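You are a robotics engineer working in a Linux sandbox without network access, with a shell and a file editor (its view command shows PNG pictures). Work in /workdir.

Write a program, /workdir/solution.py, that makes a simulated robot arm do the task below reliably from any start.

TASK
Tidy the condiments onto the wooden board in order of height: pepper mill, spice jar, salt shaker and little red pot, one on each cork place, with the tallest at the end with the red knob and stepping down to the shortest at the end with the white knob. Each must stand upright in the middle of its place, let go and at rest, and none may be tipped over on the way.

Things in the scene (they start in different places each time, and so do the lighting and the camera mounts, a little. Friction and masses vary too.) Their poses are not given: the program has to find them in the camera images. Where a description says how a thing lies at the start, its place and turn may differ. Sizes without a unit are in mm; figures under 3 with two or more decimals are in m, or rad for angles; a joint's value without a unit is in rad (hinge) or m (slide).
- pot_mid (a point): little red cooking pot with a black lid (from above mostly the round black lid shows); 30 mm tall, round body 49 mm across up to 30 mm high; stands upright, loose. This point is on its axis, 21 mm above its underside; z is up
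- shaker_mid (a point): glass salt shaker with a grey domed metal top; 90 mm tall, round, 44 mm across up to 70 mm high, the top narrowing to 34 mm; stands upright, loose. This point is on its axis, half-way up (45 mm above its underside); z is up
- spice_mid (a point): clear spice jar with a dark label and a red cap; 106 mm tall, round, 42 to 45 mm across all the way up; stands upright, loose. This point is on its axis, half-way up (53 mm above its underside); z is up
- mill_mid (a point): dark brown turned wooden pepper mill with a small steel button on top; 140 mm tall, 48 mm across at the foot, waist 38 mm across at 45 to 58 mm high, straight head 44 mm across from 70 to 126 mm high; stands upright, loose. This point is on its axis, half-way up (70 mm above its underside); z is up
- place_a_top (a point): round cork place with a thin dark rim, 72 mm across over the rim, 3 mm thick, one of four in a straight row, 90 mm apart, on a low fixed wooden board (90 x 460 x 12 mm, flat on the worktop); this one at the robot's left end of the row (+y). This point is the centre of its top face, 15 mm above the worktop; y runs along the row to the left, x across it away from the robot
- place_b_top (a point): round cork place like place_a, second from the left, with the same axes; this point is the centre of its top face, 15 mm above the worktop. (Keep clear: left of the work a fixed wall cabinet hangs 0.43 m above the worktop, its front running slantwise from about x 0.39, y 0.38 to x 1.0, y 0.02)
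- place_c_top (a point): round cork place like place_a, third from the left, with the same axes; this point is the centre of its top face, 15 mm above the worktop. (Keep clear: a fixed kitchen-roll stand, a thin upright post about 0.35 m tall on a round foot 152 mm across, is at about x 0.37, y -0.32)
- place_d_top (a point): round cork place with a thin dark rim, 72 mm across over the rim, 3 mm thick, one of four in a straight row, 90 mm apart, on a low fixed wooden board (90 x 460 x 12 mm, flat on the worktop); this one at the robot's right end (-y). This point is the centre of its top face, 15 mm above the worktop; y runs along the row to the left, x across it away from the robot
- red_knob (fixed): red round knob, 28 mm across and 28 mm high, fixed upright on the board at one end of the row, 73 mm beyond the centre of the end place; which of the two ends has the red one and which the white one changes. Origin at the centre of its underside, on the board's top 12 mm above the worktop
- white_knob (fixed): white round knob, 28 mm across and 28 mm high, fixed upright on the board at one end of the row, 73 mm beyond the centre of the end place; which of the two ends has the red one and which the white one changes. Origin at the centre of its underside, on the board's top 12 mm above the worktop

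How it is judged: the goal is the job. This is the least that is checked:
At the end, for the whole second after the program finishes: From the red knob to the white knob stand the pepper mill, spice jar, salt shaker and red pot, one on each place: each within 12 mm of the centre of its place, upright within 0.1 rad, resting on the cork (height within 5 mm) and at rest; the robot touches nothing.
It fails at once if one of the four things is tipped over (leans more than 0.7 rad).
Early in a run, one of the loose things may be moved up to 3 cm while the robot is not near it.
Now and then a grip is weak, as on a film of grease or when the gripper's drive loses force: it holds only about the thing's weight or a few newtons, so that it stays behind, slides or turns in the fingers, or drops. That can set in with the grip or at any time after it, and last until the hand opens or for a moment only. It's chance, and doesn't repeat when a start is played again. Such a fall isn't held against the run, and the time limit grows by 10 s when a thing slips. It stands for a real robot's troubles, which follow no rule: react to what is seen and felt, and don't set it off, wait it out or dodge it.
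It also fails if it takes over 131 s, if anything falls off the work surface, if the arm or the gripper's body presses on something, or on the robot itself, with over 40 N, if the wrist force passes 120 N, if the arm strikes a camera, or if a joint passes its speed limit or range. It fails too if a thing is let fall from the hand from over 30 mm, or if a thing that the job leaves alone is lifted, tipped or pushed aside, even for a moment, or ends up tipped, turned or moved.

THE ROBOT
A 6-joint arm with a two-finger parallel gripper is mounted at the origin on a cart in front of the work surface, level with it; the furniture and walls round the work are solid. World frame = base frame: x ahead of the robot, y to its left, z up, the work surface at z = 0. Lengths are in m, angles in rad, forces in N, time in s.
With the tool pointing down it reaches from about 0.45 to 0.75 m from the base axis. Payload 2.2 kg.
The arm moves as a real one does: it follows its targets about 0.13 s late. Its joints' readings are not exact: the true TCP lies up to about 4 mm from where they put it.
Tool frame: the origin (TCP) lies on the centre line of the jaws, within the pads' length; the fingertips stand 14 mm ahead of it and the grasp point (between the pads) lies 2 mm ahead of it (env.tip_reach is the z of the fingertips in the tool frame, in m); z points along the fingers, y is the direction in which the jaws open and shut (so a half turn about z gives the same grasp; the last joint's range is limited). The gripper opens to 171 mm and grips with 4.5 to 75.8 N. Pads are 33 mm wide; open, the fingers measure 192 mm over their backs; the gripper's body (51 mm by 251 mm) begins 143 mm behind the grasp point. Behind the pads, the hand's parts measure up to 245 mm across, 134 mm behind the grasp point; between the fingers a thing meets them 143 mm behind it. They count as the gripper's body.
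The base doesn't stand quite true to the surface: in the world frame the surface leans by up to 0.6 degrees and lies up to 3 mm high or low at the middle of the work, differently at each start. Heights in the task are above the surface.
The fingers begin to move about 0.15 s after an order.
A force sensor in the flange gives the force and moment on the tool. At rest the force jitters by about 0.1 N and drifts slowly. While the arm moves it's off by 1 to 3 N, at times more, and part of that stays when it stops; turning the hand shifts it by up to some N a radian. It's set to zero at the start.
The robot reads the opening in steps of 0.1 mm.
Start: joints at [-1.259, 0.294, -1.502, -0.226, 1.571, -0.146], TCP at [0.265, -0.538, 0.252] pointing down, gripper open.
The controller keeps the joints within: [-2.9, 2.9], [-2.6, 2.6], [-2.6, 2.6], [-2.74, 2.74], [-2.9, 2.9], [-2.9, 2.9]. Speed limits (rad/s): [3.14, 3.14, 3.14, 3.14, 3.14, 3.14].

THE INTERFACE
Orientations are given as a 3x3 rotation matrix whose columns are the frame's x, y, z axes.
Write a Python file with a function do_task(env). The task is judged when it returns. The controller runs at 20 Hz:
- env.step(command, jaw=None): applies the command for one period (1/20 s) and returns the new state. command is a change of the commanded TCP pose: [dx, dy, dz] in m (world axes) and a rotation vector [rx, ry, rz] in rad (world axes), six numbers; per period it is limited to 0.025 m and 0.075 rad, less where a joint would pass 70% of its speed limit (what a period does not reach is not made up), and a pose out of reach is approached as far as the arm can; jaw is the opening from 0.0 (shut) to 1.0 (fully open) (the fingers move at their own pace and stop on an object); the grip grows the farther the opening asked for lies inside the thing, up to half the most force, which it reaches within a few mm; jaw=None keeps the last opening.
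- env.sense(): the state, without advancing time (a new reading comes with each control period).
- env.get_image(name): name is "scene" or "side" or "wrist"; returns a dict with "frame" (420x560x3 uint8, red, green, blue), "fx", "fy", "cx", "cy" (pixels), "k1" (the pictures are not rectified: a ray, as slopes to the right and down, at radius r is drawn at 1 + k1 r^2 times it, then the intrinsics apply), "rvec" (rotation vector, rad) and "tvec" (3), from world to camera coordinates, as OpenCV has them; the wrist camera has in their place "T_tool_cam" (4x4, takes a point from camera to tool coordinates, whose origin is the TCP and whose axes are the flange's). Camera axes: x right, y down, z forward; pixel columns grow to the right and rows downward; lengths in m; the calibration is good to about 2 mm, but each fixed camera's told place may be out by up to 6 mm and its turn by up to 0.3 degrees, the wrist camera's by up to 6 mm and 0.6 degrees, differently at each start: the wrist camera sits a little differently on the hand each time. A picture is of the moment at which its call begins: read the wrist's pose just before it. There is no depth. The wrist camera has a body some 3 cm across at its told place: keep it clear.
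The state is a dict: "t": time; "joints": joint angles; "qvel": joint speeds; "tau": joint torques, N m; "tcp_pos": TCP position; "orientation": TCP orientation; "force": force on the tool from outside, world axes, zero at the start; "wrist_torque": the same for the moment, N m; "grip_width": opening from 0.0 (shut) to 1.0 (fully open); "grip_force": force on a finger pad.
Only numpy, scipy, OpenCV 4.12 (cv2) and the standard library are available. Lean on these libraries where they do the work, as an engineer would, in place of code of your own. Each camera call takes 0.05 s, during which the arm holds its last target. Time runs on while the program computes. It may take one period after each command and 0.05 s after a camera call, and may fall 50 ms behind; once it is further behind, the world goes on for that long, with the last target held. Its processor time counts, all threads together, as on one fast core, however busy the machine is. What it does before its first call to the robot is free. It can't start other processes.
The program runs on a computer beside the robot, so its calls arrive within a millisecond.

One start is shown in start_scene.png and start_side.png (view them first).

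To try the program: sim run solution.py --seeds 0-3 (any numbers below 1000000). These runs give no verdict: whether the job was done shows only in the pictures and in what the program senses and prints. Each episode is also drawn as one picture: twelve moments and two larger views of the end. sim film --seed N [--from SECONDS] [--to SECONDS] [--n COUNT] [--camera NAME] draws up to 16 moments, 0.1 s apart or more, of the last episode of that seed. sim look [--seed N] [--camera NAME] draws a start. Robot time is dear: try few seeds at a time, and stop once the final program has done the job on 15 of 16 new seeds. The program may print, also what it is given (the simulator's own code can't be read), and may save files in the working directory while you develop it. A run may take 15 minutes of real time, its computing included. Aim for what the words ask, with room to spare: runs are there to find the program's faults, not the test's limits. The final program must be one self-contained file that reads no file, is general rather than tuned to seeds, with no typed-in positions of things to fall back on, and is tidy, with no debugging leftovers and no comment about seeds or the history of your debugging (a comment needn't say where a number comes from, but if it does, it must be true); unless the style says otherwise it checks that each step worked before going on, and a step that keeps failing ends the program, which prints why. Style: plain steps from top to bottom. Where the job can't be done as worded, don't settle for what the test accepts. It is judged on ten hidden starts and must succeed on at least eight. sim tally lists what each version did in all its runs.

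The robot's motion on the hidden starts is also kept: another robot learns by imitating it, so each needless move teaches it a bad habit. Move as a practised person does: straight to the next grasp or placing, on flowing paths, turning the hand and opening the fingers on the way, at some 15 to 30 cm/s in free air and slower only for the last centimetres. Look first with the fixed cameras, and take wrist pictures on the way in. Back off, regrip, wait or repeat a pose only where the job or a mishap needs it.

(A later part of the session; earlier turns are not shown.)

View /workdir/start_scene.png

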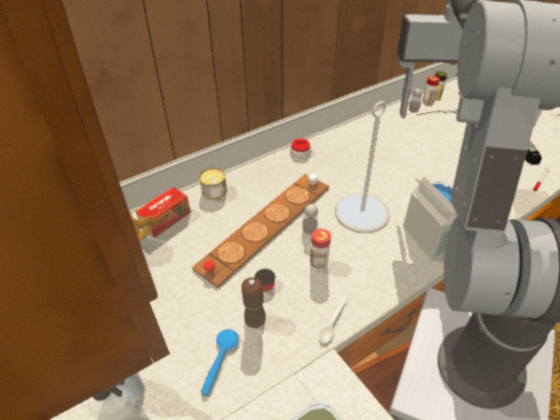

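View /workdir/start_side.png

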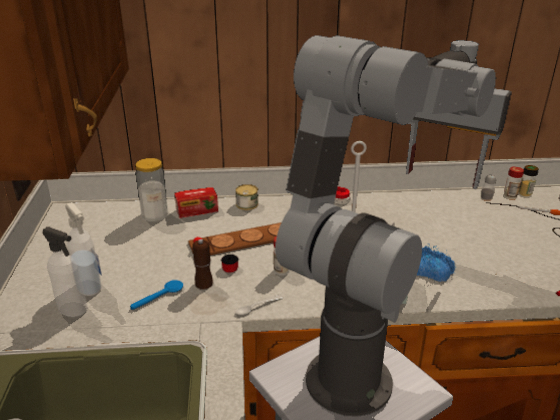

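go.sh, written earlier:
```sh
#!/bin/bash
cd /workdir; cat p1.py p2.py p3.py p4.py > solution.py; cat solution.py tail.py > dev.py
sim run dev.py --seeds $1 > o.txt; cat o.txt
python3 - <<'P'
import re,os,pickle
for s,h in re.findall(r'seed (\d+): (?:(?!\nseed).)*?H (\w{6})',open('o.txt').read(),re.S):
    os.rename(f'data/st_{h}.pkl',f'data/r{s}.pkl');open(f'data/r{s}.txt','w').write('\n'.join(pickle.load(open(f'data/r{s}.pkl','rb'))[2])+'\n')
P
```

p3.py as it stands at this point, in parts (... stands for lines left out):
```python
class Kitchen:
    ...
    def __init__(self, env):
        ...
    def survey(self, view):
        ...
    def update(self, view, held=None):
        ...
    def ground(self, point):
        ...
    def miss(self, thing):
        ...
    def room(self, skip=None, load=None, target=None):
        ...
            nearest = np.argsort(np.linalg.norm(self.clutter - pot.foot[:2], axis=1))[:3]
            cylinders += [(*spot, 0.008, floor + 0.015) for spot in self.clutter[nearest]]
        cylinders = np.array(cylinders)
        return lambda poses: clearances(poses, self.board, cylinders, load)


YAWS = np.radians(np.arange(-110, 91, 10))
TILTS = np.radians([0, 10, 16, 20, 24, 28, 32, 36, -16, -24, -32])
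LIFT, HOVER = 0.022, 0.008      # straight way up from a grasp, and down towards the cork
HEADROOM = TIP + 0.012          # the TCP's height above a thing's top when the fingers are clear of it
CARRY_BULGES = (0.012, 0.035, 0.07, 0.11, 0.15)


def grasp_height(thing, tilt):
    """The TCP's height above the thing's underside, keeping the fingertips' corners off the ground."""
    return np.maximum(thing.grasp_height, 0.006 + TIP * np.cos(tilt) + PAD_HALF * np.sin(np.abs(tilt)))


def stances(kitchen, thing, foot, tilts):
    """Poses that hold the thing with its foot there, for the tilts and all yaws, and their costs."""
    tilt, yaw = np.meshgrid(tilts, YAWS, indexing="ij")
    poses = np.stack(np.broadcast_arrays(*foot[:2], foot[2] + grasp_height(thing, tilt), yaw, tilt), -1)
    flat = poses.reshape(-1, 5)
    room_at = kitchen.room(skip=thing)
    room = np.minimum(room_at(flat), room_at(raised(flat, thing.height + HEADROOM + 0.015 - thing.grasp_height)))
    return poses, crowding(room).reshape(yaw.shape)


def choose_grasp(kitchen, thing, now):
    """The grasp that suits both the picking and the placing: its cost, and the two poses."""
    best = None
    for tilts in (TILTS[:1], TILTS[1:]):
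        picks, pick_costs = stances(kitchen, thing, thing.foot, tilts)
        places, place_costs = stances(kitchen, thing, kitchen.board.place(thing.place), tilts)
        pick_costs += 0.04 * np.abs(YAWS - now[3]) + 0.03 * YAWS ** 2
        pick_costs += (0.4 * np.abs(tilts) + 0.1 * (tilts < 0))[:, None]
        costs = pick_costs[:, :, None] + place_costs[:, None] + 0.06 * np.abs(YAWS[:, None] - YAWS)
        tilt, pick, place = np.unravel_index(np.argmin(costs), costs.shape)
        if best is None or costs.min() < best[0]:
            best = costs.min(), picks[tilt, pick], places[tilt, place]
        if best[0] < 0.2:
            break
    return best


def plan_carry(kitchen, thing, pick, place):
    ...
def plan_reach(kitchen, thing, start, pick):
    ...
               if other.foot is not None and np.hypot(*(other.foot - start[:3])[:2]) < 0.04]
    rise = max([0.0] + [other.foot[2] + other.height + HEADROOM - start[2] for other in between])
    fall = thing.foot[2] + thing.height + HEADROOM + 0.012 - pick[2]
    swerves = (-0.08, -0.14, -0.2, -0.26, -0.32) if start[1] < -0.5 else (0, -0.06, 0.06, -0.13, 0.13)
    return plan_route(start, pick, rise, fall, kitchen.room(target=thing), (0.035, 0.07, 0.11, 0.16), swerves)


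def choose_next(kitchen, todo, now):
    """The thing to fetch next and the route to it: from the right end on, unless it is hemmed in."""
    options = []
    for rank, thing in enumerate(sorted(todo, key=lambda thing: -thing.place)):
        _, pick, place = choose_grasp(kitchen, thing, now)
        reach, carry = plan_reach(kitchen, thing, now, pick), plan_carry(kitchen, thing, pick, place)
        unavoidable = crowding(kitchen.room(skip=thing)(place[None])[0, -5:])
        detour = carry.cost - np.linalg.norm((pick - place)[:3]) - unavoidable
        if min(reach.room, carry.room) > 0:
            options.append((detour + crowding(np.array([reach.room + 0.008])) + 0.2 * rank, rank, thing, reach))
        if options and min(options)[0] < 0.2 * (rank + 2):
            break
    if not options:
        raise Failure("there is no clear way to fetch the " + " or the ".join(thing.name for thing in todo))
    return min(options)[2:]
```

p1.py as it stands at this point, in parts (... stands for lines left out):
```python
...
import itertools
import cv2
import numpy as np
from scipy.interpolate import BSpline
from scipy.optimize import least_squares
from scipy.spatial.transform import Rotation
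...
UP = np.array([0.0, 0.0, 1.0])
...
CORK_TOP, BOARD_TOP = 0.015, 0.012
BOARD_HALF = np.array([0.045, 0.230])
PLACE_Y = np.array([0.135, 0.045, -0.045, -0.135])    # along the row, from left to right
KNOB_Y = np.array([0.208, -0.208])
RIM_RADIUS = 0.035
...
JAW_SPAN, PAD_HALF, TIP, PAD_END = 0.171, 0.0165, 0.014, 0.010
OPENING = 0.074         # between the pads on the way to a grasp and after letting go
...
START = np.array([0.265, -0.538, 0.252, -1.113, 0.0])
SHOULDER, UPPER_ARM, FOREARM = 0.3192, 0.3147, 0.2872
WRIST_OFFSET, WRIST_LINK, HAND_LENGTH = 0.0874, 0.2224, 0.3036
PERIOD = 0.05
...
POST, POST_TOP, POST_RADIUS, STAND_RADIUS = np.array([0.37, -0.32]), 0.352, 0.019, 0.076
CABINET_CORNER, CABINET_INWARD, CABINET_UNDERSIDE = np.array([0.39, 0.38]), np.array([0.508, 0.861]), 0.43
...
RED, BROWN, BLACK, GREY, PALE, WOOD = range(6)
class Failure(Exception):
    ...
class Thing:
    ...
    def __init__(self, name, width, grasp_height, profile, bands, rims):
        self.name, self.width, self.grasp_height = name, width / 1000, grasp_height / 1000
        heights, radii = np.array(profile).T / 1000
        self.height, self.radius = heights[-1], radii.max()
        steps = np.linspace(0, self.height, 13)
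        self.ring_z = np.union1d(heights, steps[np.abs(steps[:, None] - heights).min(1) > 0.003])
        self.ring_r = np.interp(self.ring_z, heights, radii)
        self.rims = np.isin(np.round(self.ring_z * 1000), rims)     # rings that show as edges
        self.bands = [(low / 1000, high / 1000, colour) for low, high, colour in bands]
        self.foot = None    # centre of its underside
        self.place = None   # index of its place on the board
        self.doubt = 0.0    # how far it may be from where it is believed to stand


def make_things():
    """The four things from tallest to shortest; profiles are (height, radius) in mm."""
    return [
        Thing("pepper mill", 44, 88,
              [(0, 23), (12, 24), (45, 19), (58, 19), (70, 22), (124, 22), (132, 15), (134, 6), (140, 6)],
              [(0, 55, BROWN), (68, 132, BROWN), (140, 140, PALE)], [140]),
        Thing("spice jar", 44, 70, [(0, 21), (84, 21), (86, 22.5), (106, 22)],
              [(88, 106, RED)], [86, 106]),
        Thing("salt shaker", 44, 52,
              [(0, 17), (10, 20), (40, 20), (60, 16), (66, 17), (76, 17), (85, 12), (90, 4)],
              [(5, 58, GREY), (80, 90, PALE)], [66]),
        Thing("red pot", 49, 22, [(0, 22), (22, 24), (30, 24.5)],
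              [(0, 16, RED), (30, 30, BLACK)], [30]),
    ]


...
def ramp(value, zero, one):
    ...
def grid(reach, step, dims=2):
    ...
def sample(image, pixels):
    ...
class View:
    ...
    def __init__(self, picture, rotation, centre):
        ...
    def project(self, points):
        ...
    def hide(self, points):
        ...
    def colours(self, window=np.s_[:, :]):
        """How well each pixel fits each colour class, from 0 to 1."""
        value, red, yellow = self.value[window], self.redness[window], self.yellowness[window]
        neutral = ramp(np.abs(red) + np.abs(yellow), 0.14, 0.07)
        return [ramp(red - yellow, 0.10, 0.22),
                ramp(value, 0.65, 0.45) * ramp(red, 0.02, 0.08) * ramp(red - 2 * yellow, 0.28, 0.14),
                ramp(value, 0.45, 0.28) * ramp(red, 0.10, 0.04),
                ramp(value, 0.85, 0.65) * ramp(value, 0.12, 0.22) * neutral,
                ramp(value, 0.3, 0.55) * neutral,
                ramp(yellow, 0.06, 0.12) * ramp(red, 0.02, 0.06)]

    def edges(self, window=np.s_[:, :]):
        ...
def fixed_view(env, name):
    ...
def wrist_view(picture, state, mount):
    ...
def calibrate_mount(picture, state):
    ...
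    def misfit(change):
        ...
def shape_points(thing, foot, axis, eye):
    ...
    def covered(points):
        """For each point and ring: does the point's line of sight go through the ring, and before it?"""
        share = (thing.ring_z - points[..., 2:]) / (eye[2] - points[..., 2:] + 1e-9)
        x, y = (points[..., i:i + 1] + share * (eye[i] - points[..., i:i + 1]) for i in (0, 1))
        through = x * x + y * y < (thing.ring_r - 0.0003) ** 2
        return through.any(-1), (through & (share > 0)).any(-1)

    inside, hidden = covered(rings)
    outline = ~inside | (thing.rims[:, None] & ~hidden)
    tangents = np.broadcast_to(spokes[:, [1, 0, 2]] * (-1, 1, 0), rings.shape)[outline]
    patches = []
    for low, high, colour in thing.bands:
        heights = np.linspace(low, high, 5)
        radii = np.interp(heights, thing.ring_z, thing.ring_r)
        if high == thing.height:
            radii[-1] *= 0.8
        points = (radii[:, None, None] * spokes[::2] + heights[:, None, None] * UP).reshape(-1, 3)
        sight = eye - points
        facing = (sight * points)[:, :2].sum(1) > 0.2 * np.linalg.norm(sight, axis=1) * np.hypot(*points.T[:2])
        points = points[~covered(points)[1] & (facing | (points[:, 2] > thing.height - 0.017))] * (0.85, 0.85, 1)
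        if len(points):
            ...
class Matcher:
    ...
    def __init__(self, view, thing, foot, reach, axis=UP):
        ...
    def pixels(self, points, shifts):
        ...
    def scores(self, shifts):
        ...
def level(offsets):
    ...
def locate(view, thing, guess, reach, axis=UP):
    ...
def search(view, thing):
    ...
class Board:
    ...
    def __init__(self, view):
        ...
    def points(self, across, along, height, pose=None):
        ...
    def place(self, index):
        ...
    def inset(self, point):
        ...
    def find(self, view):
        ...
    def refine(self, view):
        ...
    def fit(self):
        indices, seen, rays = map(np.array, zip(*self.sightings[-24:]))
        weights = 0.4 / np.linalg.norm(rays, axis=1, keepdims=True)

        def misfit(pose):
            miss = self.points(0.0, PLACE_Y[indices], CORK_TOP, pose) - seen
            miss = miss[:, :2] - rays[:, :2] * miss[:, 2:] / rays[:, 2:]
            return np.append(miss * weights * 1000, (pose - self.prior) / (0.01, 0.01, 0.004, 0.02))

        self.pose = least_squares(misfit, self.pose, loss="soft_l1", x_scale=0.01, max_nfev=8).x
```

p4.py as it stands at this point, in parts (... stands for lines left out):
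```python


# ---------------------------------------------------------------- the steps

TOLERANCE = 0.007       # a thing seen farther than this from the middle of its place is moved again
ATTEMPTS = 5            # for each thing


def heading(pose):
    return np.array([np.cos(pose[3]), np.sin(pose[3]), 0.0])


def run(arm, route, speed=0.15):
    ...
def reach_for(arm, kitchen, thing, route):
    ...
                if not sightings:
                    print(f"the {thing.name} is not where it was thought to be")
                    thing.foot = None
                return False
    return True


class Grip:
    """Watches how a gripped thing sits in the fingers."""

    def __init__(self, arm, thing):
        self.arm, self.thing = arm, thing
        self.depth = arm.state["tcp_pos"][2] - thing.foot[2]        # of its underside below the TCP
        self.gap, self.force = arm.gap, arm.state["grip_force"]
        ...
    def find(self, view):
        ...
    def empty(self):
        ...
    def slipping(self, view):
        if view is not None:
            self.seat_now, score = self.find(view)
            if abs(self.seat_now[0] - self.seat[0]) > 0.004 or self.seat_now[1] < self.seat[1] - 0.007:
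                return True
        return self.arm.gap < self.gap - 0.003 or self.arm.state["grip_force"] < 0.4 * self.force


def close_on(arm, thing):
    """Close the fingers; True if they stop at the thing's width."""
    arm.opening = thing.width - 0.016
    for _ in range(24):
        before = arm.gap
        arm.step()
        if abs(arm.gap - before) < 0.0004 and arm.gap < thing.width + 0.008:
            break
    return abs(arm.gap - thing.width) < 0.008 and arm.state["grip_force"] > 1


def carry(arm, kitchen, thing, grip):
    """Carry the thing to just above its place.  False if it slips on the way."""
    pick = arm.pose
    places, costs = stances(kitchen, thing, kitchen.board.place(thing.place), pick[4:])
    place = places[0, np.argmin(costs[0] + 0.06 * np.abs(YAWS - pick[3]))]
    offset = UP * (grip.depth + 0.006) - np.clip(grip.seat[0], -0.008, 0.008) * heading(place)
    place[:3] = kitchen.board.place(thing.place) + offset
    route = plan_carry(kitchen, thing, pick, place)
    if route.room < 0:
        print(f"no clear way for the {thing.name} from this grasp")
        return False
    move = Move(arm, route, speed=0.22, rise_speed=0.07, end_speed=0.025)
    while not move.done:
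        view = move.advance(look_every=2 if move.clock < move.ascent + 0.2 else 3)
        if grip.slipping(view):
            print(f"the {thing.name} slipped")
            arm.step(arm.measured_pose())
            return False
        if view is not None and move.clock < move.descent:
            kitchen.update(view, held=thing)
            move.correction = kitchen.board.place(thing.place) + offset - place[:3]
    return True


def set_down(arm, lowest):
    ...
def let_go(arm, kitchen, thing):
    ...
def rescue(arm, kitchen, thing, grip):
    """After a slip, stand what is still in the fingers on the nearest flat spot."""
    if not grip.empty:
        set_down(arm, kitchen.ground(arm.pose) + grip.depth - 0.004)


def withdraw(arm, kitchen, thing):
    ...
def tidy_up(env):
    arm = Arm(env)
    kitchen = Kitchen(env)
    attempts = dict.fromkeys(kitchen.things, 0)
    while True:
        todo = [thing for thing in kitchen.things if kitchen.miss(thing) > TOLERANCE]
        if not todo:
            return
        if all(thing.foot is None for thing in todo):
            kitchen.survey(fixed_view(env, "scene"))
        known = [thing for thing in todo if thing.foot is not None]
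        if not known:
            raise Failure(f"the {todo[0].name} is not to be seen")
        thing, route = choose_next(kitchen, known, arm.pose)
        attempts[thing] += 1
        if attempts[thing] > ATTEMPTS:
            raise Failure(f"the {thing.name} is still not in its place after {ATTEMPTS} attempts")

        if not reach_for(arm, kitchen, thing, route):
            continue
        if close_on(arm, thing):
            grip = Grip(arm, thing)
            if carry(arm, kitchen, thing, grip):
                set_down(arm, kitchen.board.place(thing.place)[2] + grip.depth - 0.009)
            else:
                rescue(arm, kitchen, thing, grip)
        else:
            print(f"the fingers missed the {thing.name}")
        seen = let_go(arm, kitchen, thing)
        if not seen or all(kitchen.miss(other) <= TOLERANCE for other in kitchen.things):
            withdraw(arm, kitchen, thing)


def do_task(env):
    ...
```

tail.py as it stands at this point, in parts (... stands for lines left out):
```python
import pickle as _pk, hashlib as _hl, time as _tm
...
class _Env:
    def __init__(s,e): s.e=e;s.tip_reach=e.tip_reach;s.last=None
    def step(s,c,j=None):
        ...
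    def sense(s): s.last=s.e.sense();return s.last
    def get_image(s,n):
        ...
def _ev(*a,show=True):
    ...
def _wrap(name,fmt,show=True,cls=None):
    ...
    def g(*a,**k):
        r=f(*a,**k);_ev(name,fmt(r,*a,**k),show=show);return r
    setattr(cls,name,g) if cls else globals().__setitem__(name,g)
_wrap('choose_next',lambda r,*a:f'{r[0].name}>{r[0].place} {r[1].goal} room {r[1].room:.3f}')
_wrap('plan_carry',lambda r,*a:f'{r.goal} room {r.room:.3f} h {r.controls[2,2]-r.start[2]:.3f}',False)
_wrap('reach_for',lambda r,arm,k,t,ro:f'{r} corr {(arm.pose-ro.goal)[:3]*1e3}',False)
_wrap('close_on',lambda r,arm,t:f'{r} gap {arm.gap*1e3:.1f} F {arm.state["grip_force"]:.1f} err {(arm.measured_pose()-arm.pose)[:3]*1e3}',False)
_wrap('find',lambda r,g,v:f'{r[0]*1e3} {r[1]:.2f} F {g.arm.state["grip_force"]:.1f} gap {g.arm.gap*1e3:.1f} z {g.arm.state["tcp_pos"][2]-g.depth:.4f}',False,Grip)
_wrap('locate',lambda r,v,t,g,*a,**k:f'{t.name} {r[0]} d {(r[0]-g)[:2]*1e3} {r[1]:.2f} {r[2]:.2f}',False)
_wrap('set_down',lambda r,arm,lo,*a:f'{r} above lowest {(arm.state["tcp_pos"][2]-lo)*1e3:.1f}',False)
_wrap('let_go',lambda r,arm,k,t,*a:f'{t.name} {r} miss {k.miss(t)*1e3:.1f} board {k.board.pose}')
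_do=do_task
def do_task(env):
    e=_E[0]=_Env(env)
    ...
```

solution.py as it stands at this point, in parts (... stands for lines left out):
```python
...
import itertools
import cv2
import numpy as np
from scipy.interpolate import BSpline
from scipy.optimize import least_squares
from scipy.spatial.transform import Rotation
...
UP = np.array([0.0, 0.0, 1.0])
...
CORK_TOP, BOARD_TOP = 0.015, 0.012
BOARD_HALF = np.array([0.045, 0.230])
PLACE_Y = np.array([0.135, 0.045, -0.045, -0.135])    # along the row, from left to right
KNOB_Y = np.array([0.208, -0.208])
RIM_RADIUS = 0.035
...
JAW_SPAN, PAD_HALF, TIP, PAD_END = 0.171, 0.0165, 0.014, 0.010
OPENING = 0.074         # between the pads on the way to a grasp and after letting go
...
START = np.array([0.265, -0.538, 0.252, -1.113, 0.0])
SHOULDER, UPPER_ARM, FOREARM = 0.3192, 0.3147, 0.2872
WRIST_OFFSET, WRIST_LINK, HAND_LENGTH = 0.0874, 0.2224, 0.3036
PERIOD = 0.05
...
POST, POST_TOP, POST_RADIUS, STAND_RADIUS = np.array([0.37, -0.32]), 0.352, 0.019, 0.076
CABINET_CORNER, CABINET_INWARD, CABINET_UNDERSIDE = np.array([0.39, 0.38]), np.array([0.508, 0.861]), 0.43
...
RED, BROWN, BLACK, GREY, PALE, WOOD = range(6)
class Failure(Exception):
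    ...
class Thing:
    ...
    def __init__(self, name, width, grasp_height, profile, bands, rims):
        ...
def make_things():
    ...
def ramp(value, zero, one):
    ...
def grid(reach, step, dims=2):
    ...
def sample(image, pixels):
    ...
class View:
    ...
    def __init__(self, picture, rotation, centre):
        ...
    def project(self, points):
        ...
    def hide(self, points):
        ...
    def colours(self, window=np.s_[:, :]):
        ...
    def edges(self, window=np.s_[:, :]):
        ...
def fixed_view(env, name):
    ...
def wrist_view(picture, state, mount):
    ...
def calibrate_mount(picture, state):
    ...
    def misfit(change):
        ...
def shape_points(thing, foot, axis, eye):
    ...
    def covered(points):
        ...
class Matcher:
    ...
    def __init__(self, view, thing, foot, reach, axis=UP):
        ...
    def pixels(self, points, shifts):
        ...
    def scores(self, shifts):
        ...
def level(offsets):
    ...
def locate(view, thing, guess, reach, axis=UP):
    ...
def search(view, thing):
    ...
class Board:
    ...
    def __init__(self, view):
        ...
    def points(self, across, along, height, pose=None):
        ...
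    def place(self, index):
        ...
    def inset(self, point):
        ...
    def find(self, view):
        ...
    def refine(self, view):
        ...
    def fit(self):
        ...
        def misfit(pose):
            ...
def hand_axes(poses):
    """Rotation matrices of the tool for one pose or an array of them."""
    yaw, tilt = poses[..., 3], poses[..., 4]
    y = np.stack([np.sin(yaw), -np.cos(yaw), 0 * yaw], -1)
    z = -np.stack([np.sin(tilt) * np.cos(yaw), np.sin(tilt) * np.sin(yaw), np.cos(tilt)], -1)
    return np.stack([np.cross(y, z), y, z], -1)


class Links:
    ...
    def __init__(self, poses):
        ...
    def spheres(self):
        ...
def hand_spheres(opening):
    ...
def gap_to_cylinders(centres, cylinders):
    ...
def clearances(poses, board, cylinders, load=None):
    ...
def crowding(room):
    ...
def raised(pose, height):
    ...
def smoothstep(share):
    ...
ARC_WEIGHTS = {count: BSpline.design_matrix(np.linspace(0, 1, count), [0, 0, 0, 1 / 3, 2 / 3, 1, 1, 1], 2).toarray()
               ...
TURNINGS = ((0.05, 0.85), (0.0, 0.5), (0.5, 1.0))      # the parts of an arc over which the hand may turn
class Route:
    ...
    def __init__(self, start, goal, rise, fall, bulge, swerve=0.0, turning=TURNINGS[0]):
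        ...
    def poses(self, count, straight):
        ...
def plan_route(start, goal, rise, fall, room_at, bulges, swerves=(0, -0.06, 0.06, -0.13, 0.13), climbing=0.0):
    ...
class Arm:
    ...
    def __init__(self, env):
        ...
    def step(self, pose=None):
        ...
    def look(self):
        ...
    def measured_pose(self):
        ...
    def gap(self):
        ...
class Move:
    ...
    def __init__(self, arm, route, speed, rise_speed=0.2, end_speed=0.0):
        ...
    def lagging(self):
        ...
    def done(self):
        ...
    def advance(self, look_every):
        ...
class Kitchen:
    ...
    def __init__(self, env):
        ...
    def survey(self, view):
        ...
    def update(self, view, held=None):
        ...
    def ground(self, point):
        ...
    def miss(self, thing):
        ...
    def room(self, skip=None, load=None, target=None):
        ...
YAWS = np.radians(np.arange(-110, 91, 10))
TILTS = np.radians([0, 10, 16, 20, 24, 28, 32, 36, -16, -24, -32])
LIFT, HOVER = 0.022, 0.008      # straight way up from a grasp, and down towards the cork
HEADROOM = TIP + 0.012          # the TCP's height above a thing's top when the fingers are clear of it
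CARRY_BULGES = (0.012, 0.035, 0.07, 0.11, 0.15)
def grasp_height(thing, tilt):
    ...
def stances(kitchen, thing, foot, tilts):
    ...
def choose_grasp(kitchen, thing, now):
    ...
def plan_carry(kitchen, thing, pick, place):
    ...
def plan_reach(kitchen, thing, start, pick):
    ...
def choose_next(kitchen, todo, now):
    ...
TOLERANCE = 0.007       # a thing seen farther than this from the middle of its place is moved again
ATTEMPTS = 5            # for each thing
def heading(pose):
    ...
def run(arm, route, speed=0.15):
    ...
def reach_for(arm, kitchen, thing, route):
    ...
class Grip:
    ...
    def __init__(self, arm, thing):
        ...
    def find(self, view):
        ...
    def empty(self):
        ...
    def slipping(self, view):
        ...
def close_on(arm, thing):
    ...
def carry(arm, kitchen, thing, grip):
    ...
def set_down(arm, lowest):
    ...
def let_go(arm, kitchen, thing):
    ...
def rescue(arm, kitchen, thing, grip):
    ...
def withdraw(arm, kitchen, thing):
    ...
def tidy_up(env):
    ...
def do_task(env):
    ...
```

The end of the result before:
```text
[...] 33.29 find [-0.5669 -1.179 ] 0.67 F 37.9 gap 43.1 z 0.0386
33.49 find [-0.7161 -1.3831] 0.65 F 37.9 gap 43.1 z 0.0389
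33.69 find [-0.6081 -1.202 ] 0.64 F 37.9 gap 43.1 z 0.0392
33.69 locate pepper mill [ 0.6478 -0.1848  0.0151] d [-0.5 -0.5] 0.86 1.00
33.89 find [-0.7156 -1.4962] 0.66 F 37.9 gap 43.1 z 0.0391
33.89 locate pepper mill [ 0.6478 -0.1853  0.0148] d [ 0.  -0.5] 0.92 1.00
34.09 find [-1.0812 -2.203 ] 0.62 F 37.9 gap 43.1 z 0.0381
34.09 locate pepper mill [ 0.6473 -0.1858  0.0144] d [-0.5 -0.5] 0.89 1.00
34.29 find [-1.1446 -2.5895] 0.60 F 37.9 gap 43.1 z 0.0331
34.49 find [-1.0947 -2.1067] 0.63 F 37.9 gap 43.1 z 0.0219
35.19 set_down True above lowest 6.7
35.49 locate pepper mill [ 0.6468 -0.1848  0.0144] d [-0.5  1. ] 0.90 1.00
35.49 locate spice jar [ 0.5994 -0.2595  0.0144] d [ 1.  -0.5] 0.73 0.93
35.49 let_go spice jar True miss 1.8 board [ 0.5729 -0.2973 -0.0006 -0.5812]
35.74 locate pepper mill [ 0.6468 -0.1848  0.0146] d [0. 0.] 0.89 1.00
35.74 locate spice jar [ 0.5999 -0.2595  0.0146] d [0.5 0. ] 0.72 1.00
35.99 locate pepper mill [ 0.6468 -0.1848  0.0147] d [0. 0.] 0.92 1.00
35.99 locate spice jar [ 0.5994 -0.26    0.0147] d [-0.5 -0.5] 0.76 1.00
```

```bash
cd /workdir; cat > lib.py <<'E'
import pickle,re,sys
exec(open('p1.py').read()+open('p2.py').read()+open('p3.py').read()+open('p4.py').read())
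np.set_printoptions(precision=4,suppress=True,linewidth=170)
def load(s):
    L,I,E=pickle.load(open(f'data/r{s}.pkl','rb'));I=[(n,st,dict(r,frame=cv2.imdecode(r['frame'],1))) for n,st,r in I]
    return L,I,E,calibrate_mount(I[0][2],I[0][1])
def draw(im,view,th,foot,S,col=(0,255,0),axis=UP):
    for p in view.project(shape_points(th,foot,axis,view.centre)[0]): cv2.circle(im,((p+.5)*S).astype(int),1,col)
E
cat > t5.py <<'E'
from lib import *
o=[]
for s in(2,5):
    L,I,E,m=load(s);done=set()
    for e in E:
        w=e.split()
        if w[1]=='choose_next': th=[t for t in make_things() if t.name in e][0]
        if w[1]=='find' and th.name not in done:
            done.add(th.name);t=float(w[0]);n,st,pic=min(I[2:],key=lambda i:abs(i[1]['t']-t));v=wrist_view(pic,st,m)
            im=cv2.resize(pic['frame'][...,::-1],None,fx=3,fy=3,interpolation=2);im=(255*(im/255)**.7).astype('uint8');draw(im,v,th,np.append(st['tcp_pos'][:2],float(w[-1])),3)
            o.append(im[520:1020,630:1130])
cv2.imwrite('m.png',np.vstack([np.hstack(o[:4]),np.hstack(o[4:])]))
E
python3 t5.py; grep -v "^0.00" data/r5.txt | awk '$1<16'
```

View /workdir/m.png

```text
2.17 locate pepper mill [ 0.595  -0.007  -0.0005] d [-7.  6.] 0.78 0.80
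2.17 locate red pot [ 0.439  -0.0635 -0.0005] d [-8.   7.5] 0.70 0.70
2.37 locate pepper mill [ 0.595  -0.0075 -0.0005] d [ 0.  -0.5] 0.60 0.62
2.37 locate red pot [ 0.439  -0.0645 -0.0005] d [ 0. -1.] 0.94 0.90
2.57 locate pepper mill [ 0.5945 -0.0065 -0.0005] d [-0.5  1. ] 0.49 0.55
2.57 locate salt shaker [ 0.4175 -0.1355 -0.0005] d [-8.   7.5] 0.56 0.64
2.77 locate pepper mill [ 0.5955 -0.008  -0.0005] d [ 0.5 -0.5] 0.64 1.00
2.77 locate salt shaker [ 0.4175 -0.1355 -0.0005] d [0. 0.] 0.73 1.00
2.97 locate pepper mill [ 0.5955 -0.0085 -0.0003] d [ 0.  -0.5] 0.69 1.00
2.97 locate salt shaker [ 0.4175 -0.136  -0.0003] d [ 0.  -0.5] 0.71 1.00
3.32 locate pepper mill [ 0.595  -0.0085 -0.0003] d [-0.5  0. ] 0.73 1.00
3.62 reach_for True corr [-6.9615  4.5022 -0.2779]
4.12 close_on True gap 43.3 F 37.8 err [ 0.4078 -0.1068  0.8422]
4.12 find [-2.1612 -2.8578] 0.40 F 37.8 gap 43.3 z -0.0003
4.12 plan_carry [ 0.5788 -0.3673  0.1096 -0.6981  0.1745] room 0.034 h 0.042
4.27 find [-2.1522 -2.8407] 0.40 F 37.8 gap 43.3 z -0.0003
4.42 find [-2.7308 -4.5278] 0.41 F 37.8 gap 43.3 z 0.0025
4.57 find [-1.9988 -2.5179] 0.40 F 37.8 gap 43.3 z 0.0164
4.72 find [-2.2089 -3.0208] 0.40 F 37.8 gap 43.3 z 0.0270
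4.92 find [-2.2663 -3.2007] 0.40 F 37.8 gap 43.3 z 0.0364
5.12 find [-2.3162 -3.1917] 0.40 F 37.8 gap 43.3 z 0.0401
5.32 find [-2.5218 -3.726 ] 0.41 F 37.8 gap 43.3 z 0.0405
5.52 find [-2.7558 -4.1653] 0.41 F 37.8 gap 43.3 z 0.0408
5.72 find [-2.3822 -3.695 ] 0.40 F 37.8 gap 43.3 z 0.0406
5.92 find [-2.8935 -4.6472] 0.39 F 37.8 gap 43.3 z 0.0399
6.12 find [-2.4698 -3.8338] 0.37 F 37.8 gap 43.3 z 0.0390
6.32 find [-2.6264 -4.1223] 0.36 F 37.8 gap 43.3 z 0.0350
6.52 find [-2.4662 -4.0047] 0.38 F 37.8 gap 43.3 z 0.0244
7.22 set_down True above lowest 6.4
7.27 locate spice jar [0.4572 0.0893 0.    ] d [ 16.  -11.5] 0.85 1.00
7.52 let_go pepper mill False miss 2.1 board [ 0.6259 -0.2408 -0.0008 -0.3655]
8.02 locate pepper mill [ 0.5808 -0.3697  0.0142] d [ 1.5 -1.5] 0.59 1.00
8.27 locate pepper mill [ 0.5813 -0.3697  0.0146] d [0.5 0. ] 0.60 1.00
8.27 plan_carry [ 0.6097 -0.2831  0.0846 -0.3491  0.    ] room 0.014 h 0.035
8.27 choose_next spice jar>2 [ 0.454   0.0915  0.0691 -0.3491  0.    ] room 0.016
8.62 locate pepper mill [ 0.5813 -0.3697  0.0153] d [0. 0.] 0.53 1.00
8.97 locate pepper mill [ 0.5813 -0.3687  0.0155] d [0. 1.] 0.73 1.00
9.32 locate pepper mill [ 0.5808 -0.3677  0.0151] d [-0.5  1. ] 0.78 1.00
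9.67 locate red pot [ 0.44   -0.0655 -0.0003] d [ 1. -1.] 0.89 0.92
9.87 locate red pot [ 0.4405 -0.0655 -0.0003] d [0.5 0. ] 0.85 1.00
10.07 locate salt shaker [ 0.418  -0.136  -0.0003] d [0.5 0. ] 0.74 1.00
10.07 locate red pot [ 0.441  -0.0665 -0.0003] d [ 0.5 -1. ] 0.74 0.86
10.27 locate spice jar [ 0.4475  0.0955 -0.0003] d [-6.5  4. ] 0.75 0.87
10.27 locate salt shaker [ 0.418  -0.1365 -0.0003] d [ 0.  -0.5] 0.72 1.00
10.27 locate red pot [ 0.4405 -0.0655 -0.0003] d [-0.5  1. ] 0.89 1.00
10.47 locate spice jar [ 0.448   0.0955 -0.0003] d [0.5 0. ] 0.84 1.00
10.47 locate salt shaker [ 0.4185 -0.136  -0.0003] d [0.5 0.5] 0.71 0.93
10.47 locate red pot [ 0.4405 -0.066  -0.0003] d [ 0.  -0.5] 0.88 1.00
10.67 locate spice jar [ 0.4485  0.095  -0.0003] d [ 0.5 -0.5] 0.81 1.00
10.67 locate red pot [ 0.4405 -0.0665 -0.0003] d [ 0.  -0.5] 0.89 1.00
11.02 locate spice jar [ 0.448   0.0955 -0.0003] d [-0.5  0.5] 0.76 0.90
11.02 locate red pot [ 0.4405 -0.0665 -0.0003] d [0. 0.] 0.89 1.00
11.12 reach_for True corr [-5.7085  3.7088  0.6023]
11.62 close_on True gap 43.3 F 37.9 err [ 0.8129 -0.2184  1.2126]
11.62 find [ -1.6222 -24.1522] 0.60 F 37.9 gap 43.3 z -0.0003
11.62 plan_carry [ 0.611  -0.2837  0.0919 -0.3491  0.    ] room 0.018 h 0.042
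11.77 find [ -1.4251 -23.2311] 0.61 F 37.9 gap 43.3 z -0.0003
11.77 locate red pot [ 0.44   -0.0665 -0.0003] d [-0.5  0. ] 0.87 1.00
11.92 find [ -3.1376 -24.7552] 0.59 F 37.9 gap 43.3 z 0.0027
11.92 locate red pot [ 0.4405 -0.0665 -0.0003] d [0.5 0. ] 0.88 1.00
12.07 find [ -1.8698 -24.4169] 0.60 F 37.9 gap 43.3 z 0.0153
12.07 locate red pot [ 0.44   -0.0665 -0.0003] d [-0.5  0. ] 0.88 1.00
12.22 find [ -1.6429 -23.4222] 0.60 F 37.9 gap 43.3 z 0.0260
12.22 locate red pot [ 0.44   -0.0665 -0.0003] d [0. 0.] 0.88 1.00
12.42 find [ -1.5615 -23.9953] 0.61 F 37.9 gap 43.3 z 0.0355
12.42 locate red pot [ 0.44   -0.0665 -0.0003] d [0. 0.] 0.87 1.00
12.62 find [ -1.4733 -23.7667] 0.60 F 37.9 gap 43.3 z 0.0388
12.62 locate salt shaker [ 0.418  -0.137  -0.0003] d [-0.5 -1. ] 0.69 1.00
12.62 locate red pot [ 0.44   -0.0665 -0.0003] d [0. 0.] 0.91 1.00
12.82 find [ -1.7344 -22.4207] 0.60 F 37.9 gap 43.3 z 0.0395
13.02 find [ -2.1999 -23.4635] 0.59 F 37.9 gap 43.3 z 0.0398
13.22 find [ -2.2834 -23.545 ] 0.59 F 37.9 gap 43.3 z 0.0399
13.42 find [ -2.1565 -24.8286] 0.60 F 37.9 gap 43.3 z 0.0397
13.62 find [ -3.0678 -23.4408] 0.59 F 37.9 gap 43.3 z 0.0391
13.82 find [ -1.3961 -23.6245] 0.58 F 37.9 gap 43.3 z 0.0376
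13.82 locate pepper mill [ 0.5808 -0.3697  0.0127] d [ 0. -2.] 0.66 0.72
14.02 find [ -2.9432 -21.4748] 0.55 F 37.9 gap 43.3 z 0.0334
14.02 locate pepper mill [ 0.5808 -0.3702  0.0126] d [ 0.  -0.5] 0.86 1.00
14.22 find [ -2.6061 -21.0672] 0.58 F 37.9 gap 43.3 z 0.0241
14.92 set_down True above lowest 7.8
15.22 locate pepper mill [ 0.5803 -0.3702  0.0129] d [-0.5  0. ] 0.56 0.60
15.22 locate spice jar [ 0.611  -0.2859  0.0129] d [ 0. -2.] 0.73 0.79
15.22 let_go spice jar True miss 2.9 board [ 0.6256 -0.2415 -0.0021 -0.3667]
15.22 plan_carry [ 0.6417 -0.1995  0.0649  0.6981  0.    ] room 0.023 h 0.034
15.22 choose_next salt shaker>1 [ 0.418  -0.137   0.0517  0.6981  0.    ] room 0.012
15.57 locate pepper mill [ 0.5808 -0.3702  0.013 ] d [0.5 0. ] 0.56 0.69
15.57 locate spice jar [ 0.611  -0.2854  0.013 ] d [0.  0.5] 0.77 0.95
15.92 locate pepper mill [ 0.5803 -0.3702  0.0131] d [-0.5  0. ] 0.61 0.74
15.92 locate spice jar [ 0.611  -0.2849  0.0131] d [0.  0.5] 0.79 1.00
```

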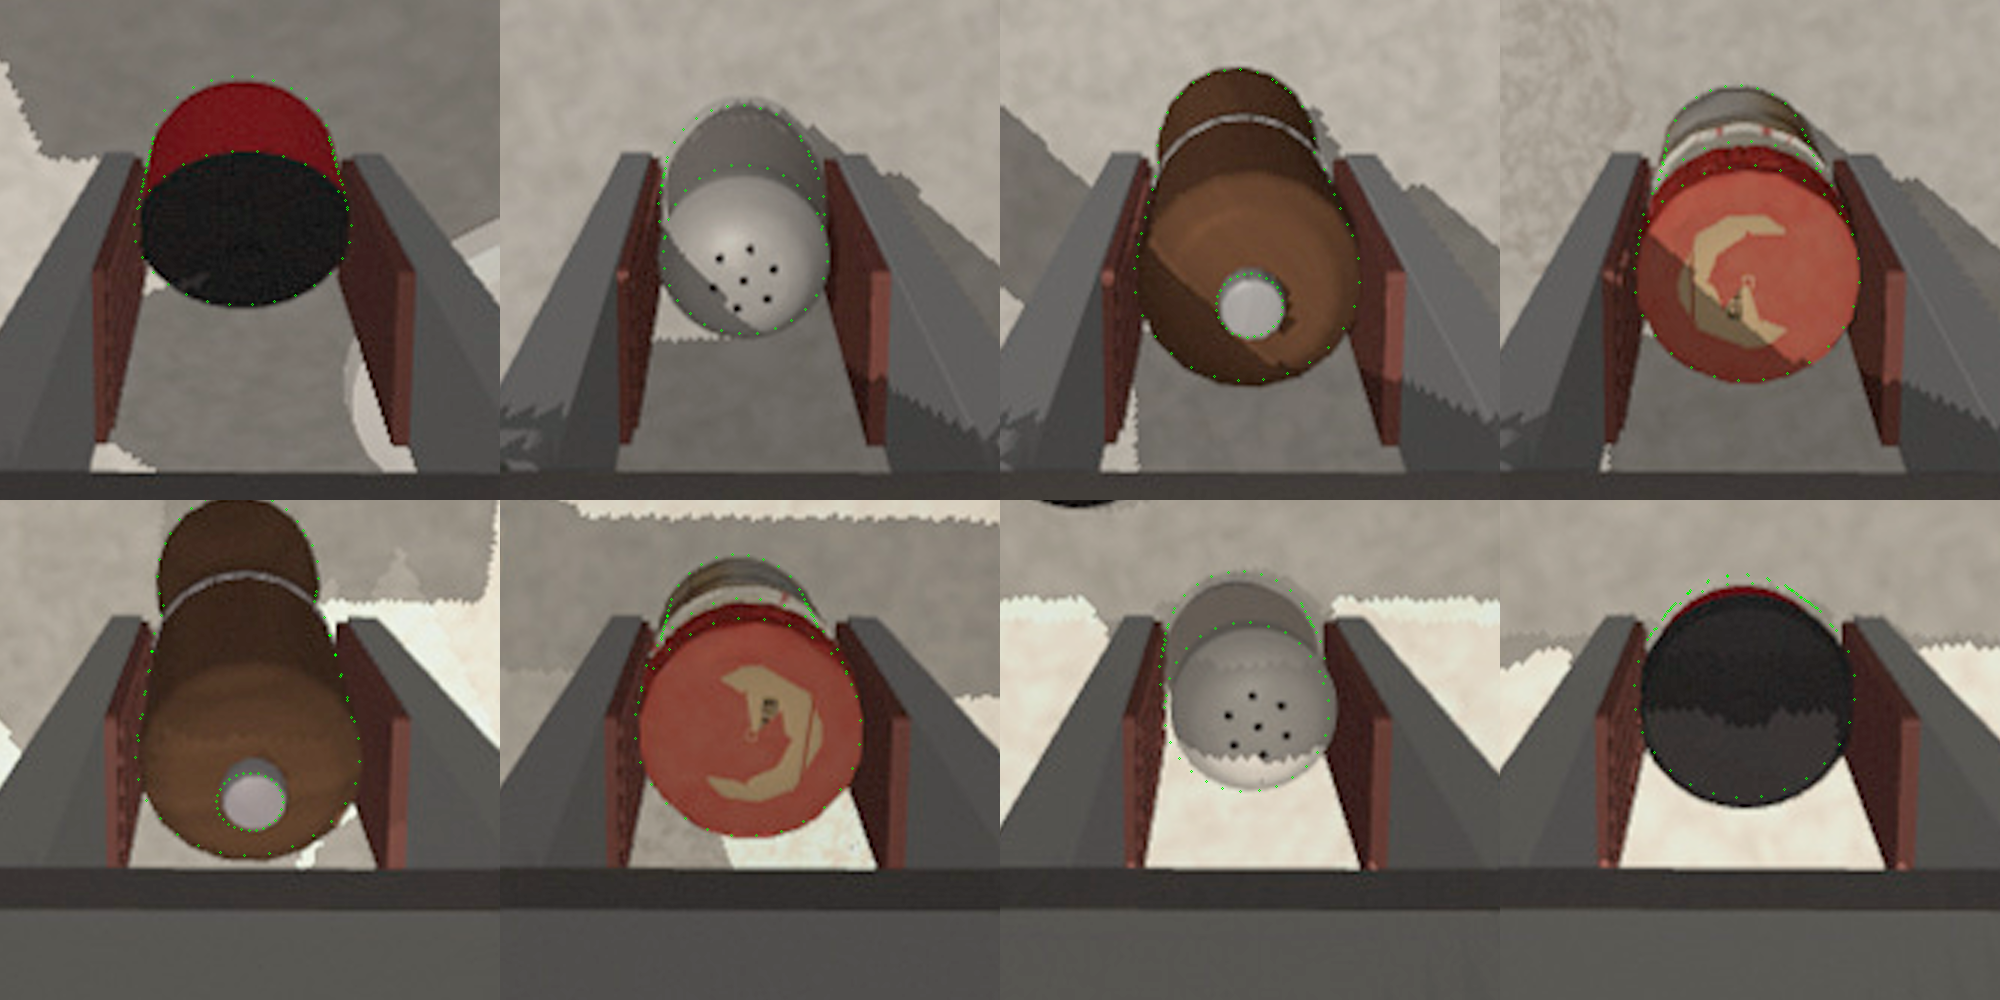

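```bash
cd /workdir; cat > t6.py <<'E'
from lib import *
import collections
for s in sys.argv[1:]:
    L,I,E,m=load(s);R=collections.defaultdict(list)
    for e in E:
        g=re.match(r'([\d.]+) locate (\w+ \w+) \[(.*?)\] d \[.*\] ([\d.]+) ([\d.]+)',e)
        if not g or float(g[5])<.9 or float(g[1])==0: continue
        n,st,pic=min(I[2:],key=lambda i:abs(i[1]['t']-float(g[1])))
        if n!='wrist':continue
        th=[t for t in make_things() if t.name==g[2]][0];v=wrist_view(pic,st,m);f,sc,sh=locate(v,th,np.array(g[3].split(),float),.01)
        M=Matcher(v,th,f,.003);z=np.zeros((1,3));b={k:sample(M.colours[k],M.pixels(p,z)).mean() for p,k in M.patches}
        R[th.name].append([sc]+[b.get(k,np.nan) for k in dict.fromkeys(x[2] for x in th.bands)])
    for k,v in R.items():print(s,k,len(v),'min',np.nanmin(v,0).round(2),'med',np.nanmedian(v,0).round(2))
E
python3 t6.py 2 5
python3 - <<'E'
s=open('/workdir/p1.py').read()
s=s.replace("neutral = ramp(np.abs(red) + np.abs(yellow), 0.14, 0.07)","neutral = ramp(np.maximum(np.abs(red), np.abs(yellow)), 0.14, 0.08)")
s=s.replace("[(0, 22), (22, 24), (30, 24.5)]","[(0, 21), (22, 23.5), (30, 23.5)]")
s=s.replace("self.height, self.radius = heights[-1], radii.max()","self.height, self.radius = heights[-1], max(radii.max(), self.width / 2)")
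s=s.replace("(60, 16), (66, 17), (76, 17), (85, 12), (90, 4)],\n              [(5, 58, GREY), (80, 90, PALE)], [66])","(60, 16), (70, 17), (77, 17), (85, 12), (90, 4)],\n              [(5, 58, GREY), (80, 90, PALE)], [70])")
s=s.replace("ramp(value, 0.3, 0.55) * neutral","ramp(value, 0.25, 0.45) * neutral")
s=s.replace("ramp(value, 0.65, 0.45) * ramp(red, 0.02, 0.08) * ramp(red - 2 * yellow, 0.28, 0.14)","ramp(value, 0.65, 0.45) * ramp(red, 0.02, 0.08) * ramp(red - 2 * yellow, 0.32, 0.18)")
open('/workdir/p1.py','w').write(s)
E
python3 t6.py 2 5; OMP_NUM_THREADS=1 python3 t2.py 2>&1 | head -14 | cut -c1-110
```

```text
2 red pot 16 min [0.89 0.92 0.97] med [0.95 0.99 1.  ]
2 pepper mill 21 min [0.85 0.95 0.97] med [0.92 1.   0.99]
2 salt shaker 16 min [0.64 0.89 0.99] med [0.7 1.  1. ]
2 spice jar 30 min [0.69 0.88] med [0.83 1.  ]
5 red pot 32 min [0.42 0.   0.68] med [0.82 0.87 0.88]
5 pepper mill 12 min [0.52 0.98 0.29] med [0.71 1.   0.59]
5 salt shaker 15 min [0.55 0.89 0.77] med [0.7  0.95 1.  ]
5 spice jar 9 min [0.72 0.98] med [0.79 1.  ]
2 red pot 16 min [0.88 0.92 0.97] med [0.95 0.98 1.  ]
2 pepper mill 21 min [0.85 0.97 0.97] med [0.92 1.   1.  ]
2 salt shaker 16 min [0.67 0.93 1.  ] med [0.71 1.   1.  ]
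2 spice jar 30 min [0.69 0.88] med [0.83 1.  ]
5 red pot 32 min [0.42 0.   0.67] med [0.83 0.88 0.88]
5 pepper mill 12 min [0.76 0.98 0.73] med [0.89 1.   0.94]
5 salt shaker 15 min [0.63 0.92 0.95] med [0.7  0.96 1.  ]
5 spice jar 9 min [0.72 0.98] med [0.79 1.  ]
Traceback (most recent call last):
  File "/workdir/t2.py", line 10, in <module>
    d=pickle.load(open(f'data/s{s}.pkl','rb'));t=time.time();b,T,L=scene(d);print(s,*L,b.pose,round(b.score,2)
                                                                                                    ^^^^^^^
AttributeError: 'Board' object has no attribute 'score'
```

```bash
cd /workdir; python3 - <<'E'
def sub(f,*pairs):
    s=open(f).read()
    for a,b in pairs:
        assert a in s,a
        s=s.replace(a,b)
    open(f,'w').write(s)
sub('p1.py',
("""        facing = (sight * points)[:, :2].sum(1) > 0.2 * np.linalg.norm(sight, axis=1) * np.hypot(*points.T[:2])
        points = points[~covered(points)[1] & (facing | (points[:, 2] > thing.height - 0.017))] * (0.85, 0.85, 1)
""","""        facing = (sight * points)[:, :2].sum(1) > 0.25 * np.linalg.norm(sight, axis=1) * np.hypot(*points.T[:2])
        on_top = points[:, 2] > thing.height - 0.011
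        points = points[~covered(points)[1] & (facing | on_top)] * (0.85, 0.85, 1)
"""),
("""        indices, seen, rays = map(np.array, zip(*self.sightings[-24:]))
""","""        \"\"\"Fit the pose to the latest sightings; the height is left alone once it has been well seen.\"\"\"
        indices, seen, rays = map(np.array, zip(*self.sightings[-20:]))
        settled = len(self.sightings) > 20
        anchor = np.where((0, 0, settled, 0), self.pose, self.prior)
        leeway = (0.01, 0.01, 0.0001 if settled else 0.003, 0.02)
"""),
("(pose - self.prior) / (0.01, 0.01, 0.004, 0.02))","(pose - anchor) / leeway)"),
)
sub('p3.py',(", 36, -16, -24, -32]",", 36]"),("(0.4 * np.abs(tilts) + 0.1 * (tilts < 0))[:, None]","0.4 * tilts[:, None]"),
("np.sin(np.abs(tilt))","np.sin(tilt)"),
("def stances(kitchen, thing, foot, tilts):","def stances(kitchen, thing, foot, tilts, yaws=YAWS):"),("np.meshgrid(tilts, YAWS,","np.meshgrid(tilts, yaws,"),
("LIFT, HOVER = 0.022, 0.008","LIFT, HOVER = 0.022, 0.010"))
s=open('p4.py').read()
a=s.index('class Grip');b=s.index('def close_on')
s=s[:a]+'''class Grip:
    """Watches how a gripped thing sits in the fingers."""

    def __init__(self, arm, thing):
        self.arm, self.thing = arm, thing
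        self.depth = arm.state["tcp_pos"][2] - thing.foot[2]        # of its underside below the TCP
        self.gap, self.force = arm.gap, arm.state["grip_force"]
        self.seat = self.find(arm.look())

    def find(self, view):
        """How far from the middle of the pads the thing seems to sit.

        The camera looks at it slantwise, so sliding down shows as a shift just as turning does.
        """
        foot = self.arm.state["tcp_pos"] - UP * self.depth
        offsets = grid(0.024, 0.0004, dims=1)
        scores = Matcher(view, self.thing, foot, 0.024).scores(offsets * heading(self.arm.measured_pose()))[0]
        best = np.argmax(scores)
        weights = np.maximum(scores - 0.8 * scores[best], 1e-9) * (np.abs(offsets[:, 0] - offsets[best]) < 0.002)
        return weights @ offsets[:, 0] / weights.sum()

    @property
    def empty(self):
        return self.arm.gap < self.thing.width - 0.014

    def slipping(self, view):
        if self.arm.gap < self.gap - 0.002 or self.arm.state["grip_force"] < 0.6 * self.force:
            return True
        return view is not None and abs(self.find(view) - self.seat) > 0.0018


'''+s[b:]
open('p4.py','w').write(s)
sub('p4.py',("(grip.depth + 0.006) - np.clip(grip.seat[0], -0.008, 0.008)","(grip.depth + 0.003) - np.clip(grip.seat, -0.008, 0.008)"),
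("arm.opening = thing.width - 0.016","arm.opening = thing.width - 0.018"),
("abs(arm.gap - thing.width) < 0.008 and","abs(arm.gap - thing.width) < 0.009 and"),
("""        set_down(arm, kitchen.ground(arm.pose) + grip.depth - 0.004)
""","""        board = kitchen.board
        inset = board.inset(arm.pose)
        if -thing.radius < inset < 0.012:       # over the board's edge: go on to it, or back off it
            inward = [board.inset(arm.pose[:2] + 0.001 * axis) - inset for axis in np.eye(2)]
            shift = (0.016 if inset > -0.004 else -thing.radius - 0.005) - inset
            run(arm, Route(arm.pose, arm.pose + np.append(inward, (0, 0, 0)) * shift * 1000, 0.0, 0.0, 0.0), 0.1)
        set_down(arm, kitchen.ground(arm.pose) + grip.depth - 0.002)
"""),
("""        thing, route = choose_next(kitchen, known, arm.pose)
""","""        between = [thing for thing in known if np.hypot(*(thing.foot - arm.pose[:3])[:2]) < 0.012
                   and arm.pose[2] < thing.foot[2] + thing.height]
        thing, route = (between[0], None) if between else choose_next(kitchen, known, arm.pose)
"""),
("""        if not reach_for(arm, kitchen, thing, route):
            continue
""","""        if between:
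            centre_on(arm, thing)
        elif not reach_for(arm, kitchen, thing, route):
            continue
"""),
("""class Grip:""",'''def centre_on(arm, thing):
    """Ready a new grasp of a thing that still stands between the open fingers."""
    grasp = np.append(thing.foot + UP * grasp_height(thing, arm.pose[4]), arm.pose[3:])
    if np.linalg.norm(grasp - arm.pose) > 0.004:
        run(arm, Route(arm.pose, grasp, 0.0, 0.0, 0.0), 0.1)


class Grip:'''),
("ATTEMPTS = 5","ATTEMPTS = 6"))
sub('tail.py',("{r[0]*1e3} {r[1]:.2f} F {g.arm","{r*1e3:.1f} F {g.arm"))
E
./go.sh 0,1,3,4,6,7
```

```text
seed 0: ran (26.24 s, 0.34 s of it while the program computed)
  peaks (forces smoothed over 0.04 s; joint_speed as a share of its limit): {'wrist_N': 11.91, 'joint_speed': 0.42}
  printed:
    0.00 choose_next pepper mill>3 [ 0.471  -0.133   0.088  -0.5236  0.    ] room 0.014
    6.64 let_go pepper mill True miss 2.2 board [ 0.6162 -0.2076  0.0062 -0.4012]
    6.64 choose_next spice jar>2 [ 0.383  -0.1695  0.0767 -0.6981  0.    ] room 0.012
    12.54 let_go spice jar True miss 1.1 board [ 0.6168 -0.2068  0.0058 -0.3989]
    12.54 choose_next salt shaker>1 [ 0.428   0.096   0.0583 -0.8727  0.    ] room 0.015
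    19.29 let_go salt shaker True miss 2.1 board [ 0.6173 -0.2063  0.0054 -0.3974]
    19.29 choose_next red pot>0 [ 0.5985  0.012   0.0275 -0.8727  0.    ] room 0.014
    24.24 let_go red pot True miss 0.6 board [ 0.6178 -0.2069  0.0048 -0.3934]
    all four things stand on their places
    H cf6802
seed 1: ran (27.27 s, 0.42 s of it while the program computed)
  peaks (forces smoothed over 0.04 s; joint_speed as a share of its limit): {'wrist_N': 15.91, 'joint_speed': 0.37}
  printed:
    0.00 choose_next pepper mill>3 [ 0.4675  0.027   0.088  -0.6981  0.    ] room 0.014
    8.07 let_go pepper mill True miss 1.2 board [ 0.5918 -0.2449  0.0007 -0.4204]
    8.07 choose_next spice jar>2 [ 0.4345 -0.115   0.0709 -0.3491  0.    ] room 0.014
    13.82 let_go spice jar True miss 1.0 board [ 0.5913 -0.2455  0.0003 -0.4216]
    13.82 choose_next salt shaker>1 [ 0.5845  0.057   0.0526 -0.3491  0.    ] room 0.015
    19.97 let_go salt shaker True miss 1.4 board [ 0.5922 -0.2453 -0.0001 -0.4189]
    19.97 choose_next red pot>0 [ 0.489  -0.1675  0.022   0.3491  0.    ] room 0.014
    25.27 let_go red pot True miss 1.2 board [ 0.5918 -0.2473 -0.0005 -0.4228]
    all four things stand on their places
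    H c6158c
seed 3: ran (40.24 s, 0.54 s of it while the program computed)
  peaks (forces smoothed over 0.04 s; joint_speed as a share of its limit): {'wrist_N': 12.46, 'joint_speed': 0.46}
  printed:
    0.00 choose_next salt shaker>2 [ 0.5785  0.051   0.052  -0.6981  0.    ] room 0.016
    the salt shaker slipped
    6.33 let_go salt shaker False miss 304.9 board [ 0.5819 -0.208  -0.0003 -0.3354]
    7.08 choose_next salt shaker>2 [ 0.5758  0.0542  0.0517 -0.6981  0.    ] room 0.016
    the salt shaker is not where it was thought to be
    7.88 choose_next spice jar>1 [ 0.4655 -0.095   0.0697 -0.5236  0.    ] room 0.016
    12.88 let_go spice jar True miss 0.9 board [ 0.5815 -0.2098 -0.0009 -0.3348]
    12.88 choose_next red pot>3 [0.456  0.073  0.0217 0.3491 0.    ] room 0.014
    19.29 let_go red pot True miss 0.6 board [ 0.5813 -0.2129 -0.0015 -0.3344]
    19.29 choose_next salt shaker>2 [0.5787 0.0517 0.0508 0.5236 0.    ] room 0.010
    the salt shaker slipped
    24.59 let_go salt shaker False miss 304.0 board [ 0.5814 -0.2134 -0.0017 -0.333 ]
    25.29 choose_next salt shaker>2 [0.5759 0.048  0.0503 0.5236 0.    ] room 0.016
    the salt shaker is not where it was thought to be
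    26.04 choose_next pepper mill>0 [ 0.377  -0.177   0.0876  1.2217  0.    ] room 0.014
    31.59 let_go pepper mill False miss 0.6 board [ 0.5821 -0.2138 -0.0018 -0.3415]
    32.34 choose_next salt shaker>2 [0.5774 0.0467 0.0502 0.6981 0.    ] room 0.016
    the salt shaker slipped
    37.09 let_go salt shaker False miss 267.8 board [ 0.582  -0.2139 -0.0018 -0.3422]
    37.84 choose_next salt shaker>2 [0.5467 0.0108 0.0502 0.6981 0.    ] room 0.016
    the salt shaker is not where it was thought to be
    38.64 choose_next salt shaker>2 [0.5074 0.0906 0.0502 0.6981 0.    ] room 0.016
    stopped: the salt shaker is still not in its place after 6 attempts
    H f61d46
seed 4: ran (28.57 s, 0.47 s of it while the program computed)
  peaks (forces smoothed over 0.04 s; joint_speed as a share of its limit): {'wrist_N': 14.05, 'joint_speed': 0.43}
  printed:
    0.00 choose_next pepper mill>3 [ 0.5925  0.013   0.088  -0.6981  0.    ] room 0.014
    7.99 let_go pepper mill False miss 0.1 board [ 0.5849 -0.2947  0.0039 -0.4881]
    8.74 choose_next spice jar>2 [ 0.397  -0.172   0.0743 -0.6981  0.    ] room 0.016
    14.69 let_go spice jar True miss 2.1 board [ 0.585  -0.2948  0.0035 -0.4876]
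    14.69 choose_next salt shaker>1 [ 0.4965 -0.053   0.0557 -0.5236  0.    ] room 0.010
    20.49 let_go salt shaker True miss 1.1 board [ 0.5849 -0.2946  0.003  -0.4882]
    20.49 choose_next red pot>0 [0.4615 0.04   0.0258 0.3491 0.    ] room 0.014
    26.49 let_go red pot False miss 0.5 board [ 0.5847 -0.2955  0.0027 -0.4905]
    all four things stand on their places
    H d6c3b7
seed 6: ran (28.54 s, 0.14 s of it while the program computed)
  peaks (forces smoothed over 0.04 s; joint_speed as a share of its limit): {'wrist_N': 13.38, 'joint_speed': 0.45}
  printed:
    0.00 choose_next pepper mill>3 [ 0.48   -0.1335  0.088  -0.6981  0.1745] room 0.013
    6.49 let_go pepper mill False miss 0.5 board [ 0.6122 -0.2668  0.004  -0.399 ]
    7.24 choose_next spice jar>2 [ 0.4405  0.1195  0.0741 -0.3491  0.1745] room 0.015
    14.59 let_go spice jar True miss 1.4 board [ 0.6123 -0.2671  0.0036 -0.398 ]
    14.59 choose_next salt shaker>1 [ 0.4315 -0.018   0.0559 -0.3491  0.    ] room 0.014
    20.84 let_go salt shaker True miss 1.0 board [ 0.6117 -0.2667  0.0026 -0.4004]
    20.84 choose_next red pot>0 [0.513  0.0455 0.0247 0.3491 0.    ] room 0.014
    26.54 let_go red pot True miss 1.2 board [ 0.6118 -0.2674  0.0021 -0.4011]
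    all four things stand on their places
    H 172453
seed 7: ran (26.37 s, 0.42 s of it while the program computed)
  peaks (forces smoothed over 0.04 s; joint_speed as a share of its limit): {'wrist_N': 11.21, 'joint_speed': 0.38}
  printed:
    0.00 choose_next pepper mill>3 [ 0.5465 -0.054   0.088  -0.6981  0.    ] room 0.014
    6.99 let_go pepper mill False miss 0.7 board [ 0.6124 -0.2038  0.0021 -0.3584]
    7.74 choose_next spice jar>2 [ 0.4105 -0.1435  0.0724 -0.6981  0.    ] room 0.016
    12.89 let_go spice jar True miss 0.8 board [ 0.613  -0.2031  0.002  -0.3565]
    12.89 choose_next salt shaker>1 [ 0.4535  0.0375  0.0542 -0.8727  0.    ] room 0.015
    19.14 let_go salt shaker False miss 1.9 board [ 0.6137 -0.2033  0.0018 -0.3571]
    19.84 choose_next red pot>0 [ 0.493  -0.0475  0.0238 -0.8727  0.    ] room 0.014
    24.29 let_go red pot True miss 0.2 board [ 0.6134 -0.2031  0.0013 -0.3621]
    all four things stand on their places
    H 26a7b5
seed 0 drawn, picture: /workdir/pics/film_28_0.png
seed 1 drawn, picture: /workdir/pics/film_28_1.png
seed 3 drawn, picture: /workdir/pics/film_28_3.png
seed 4 drawn, picture: /workdir/pics/film_28_4.png
seed 6 drawn, picture: /workdir/pics/film_28_6.png
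seed 7 drawn, picture: /workdir/pics/film_28_7.png
6 run
```

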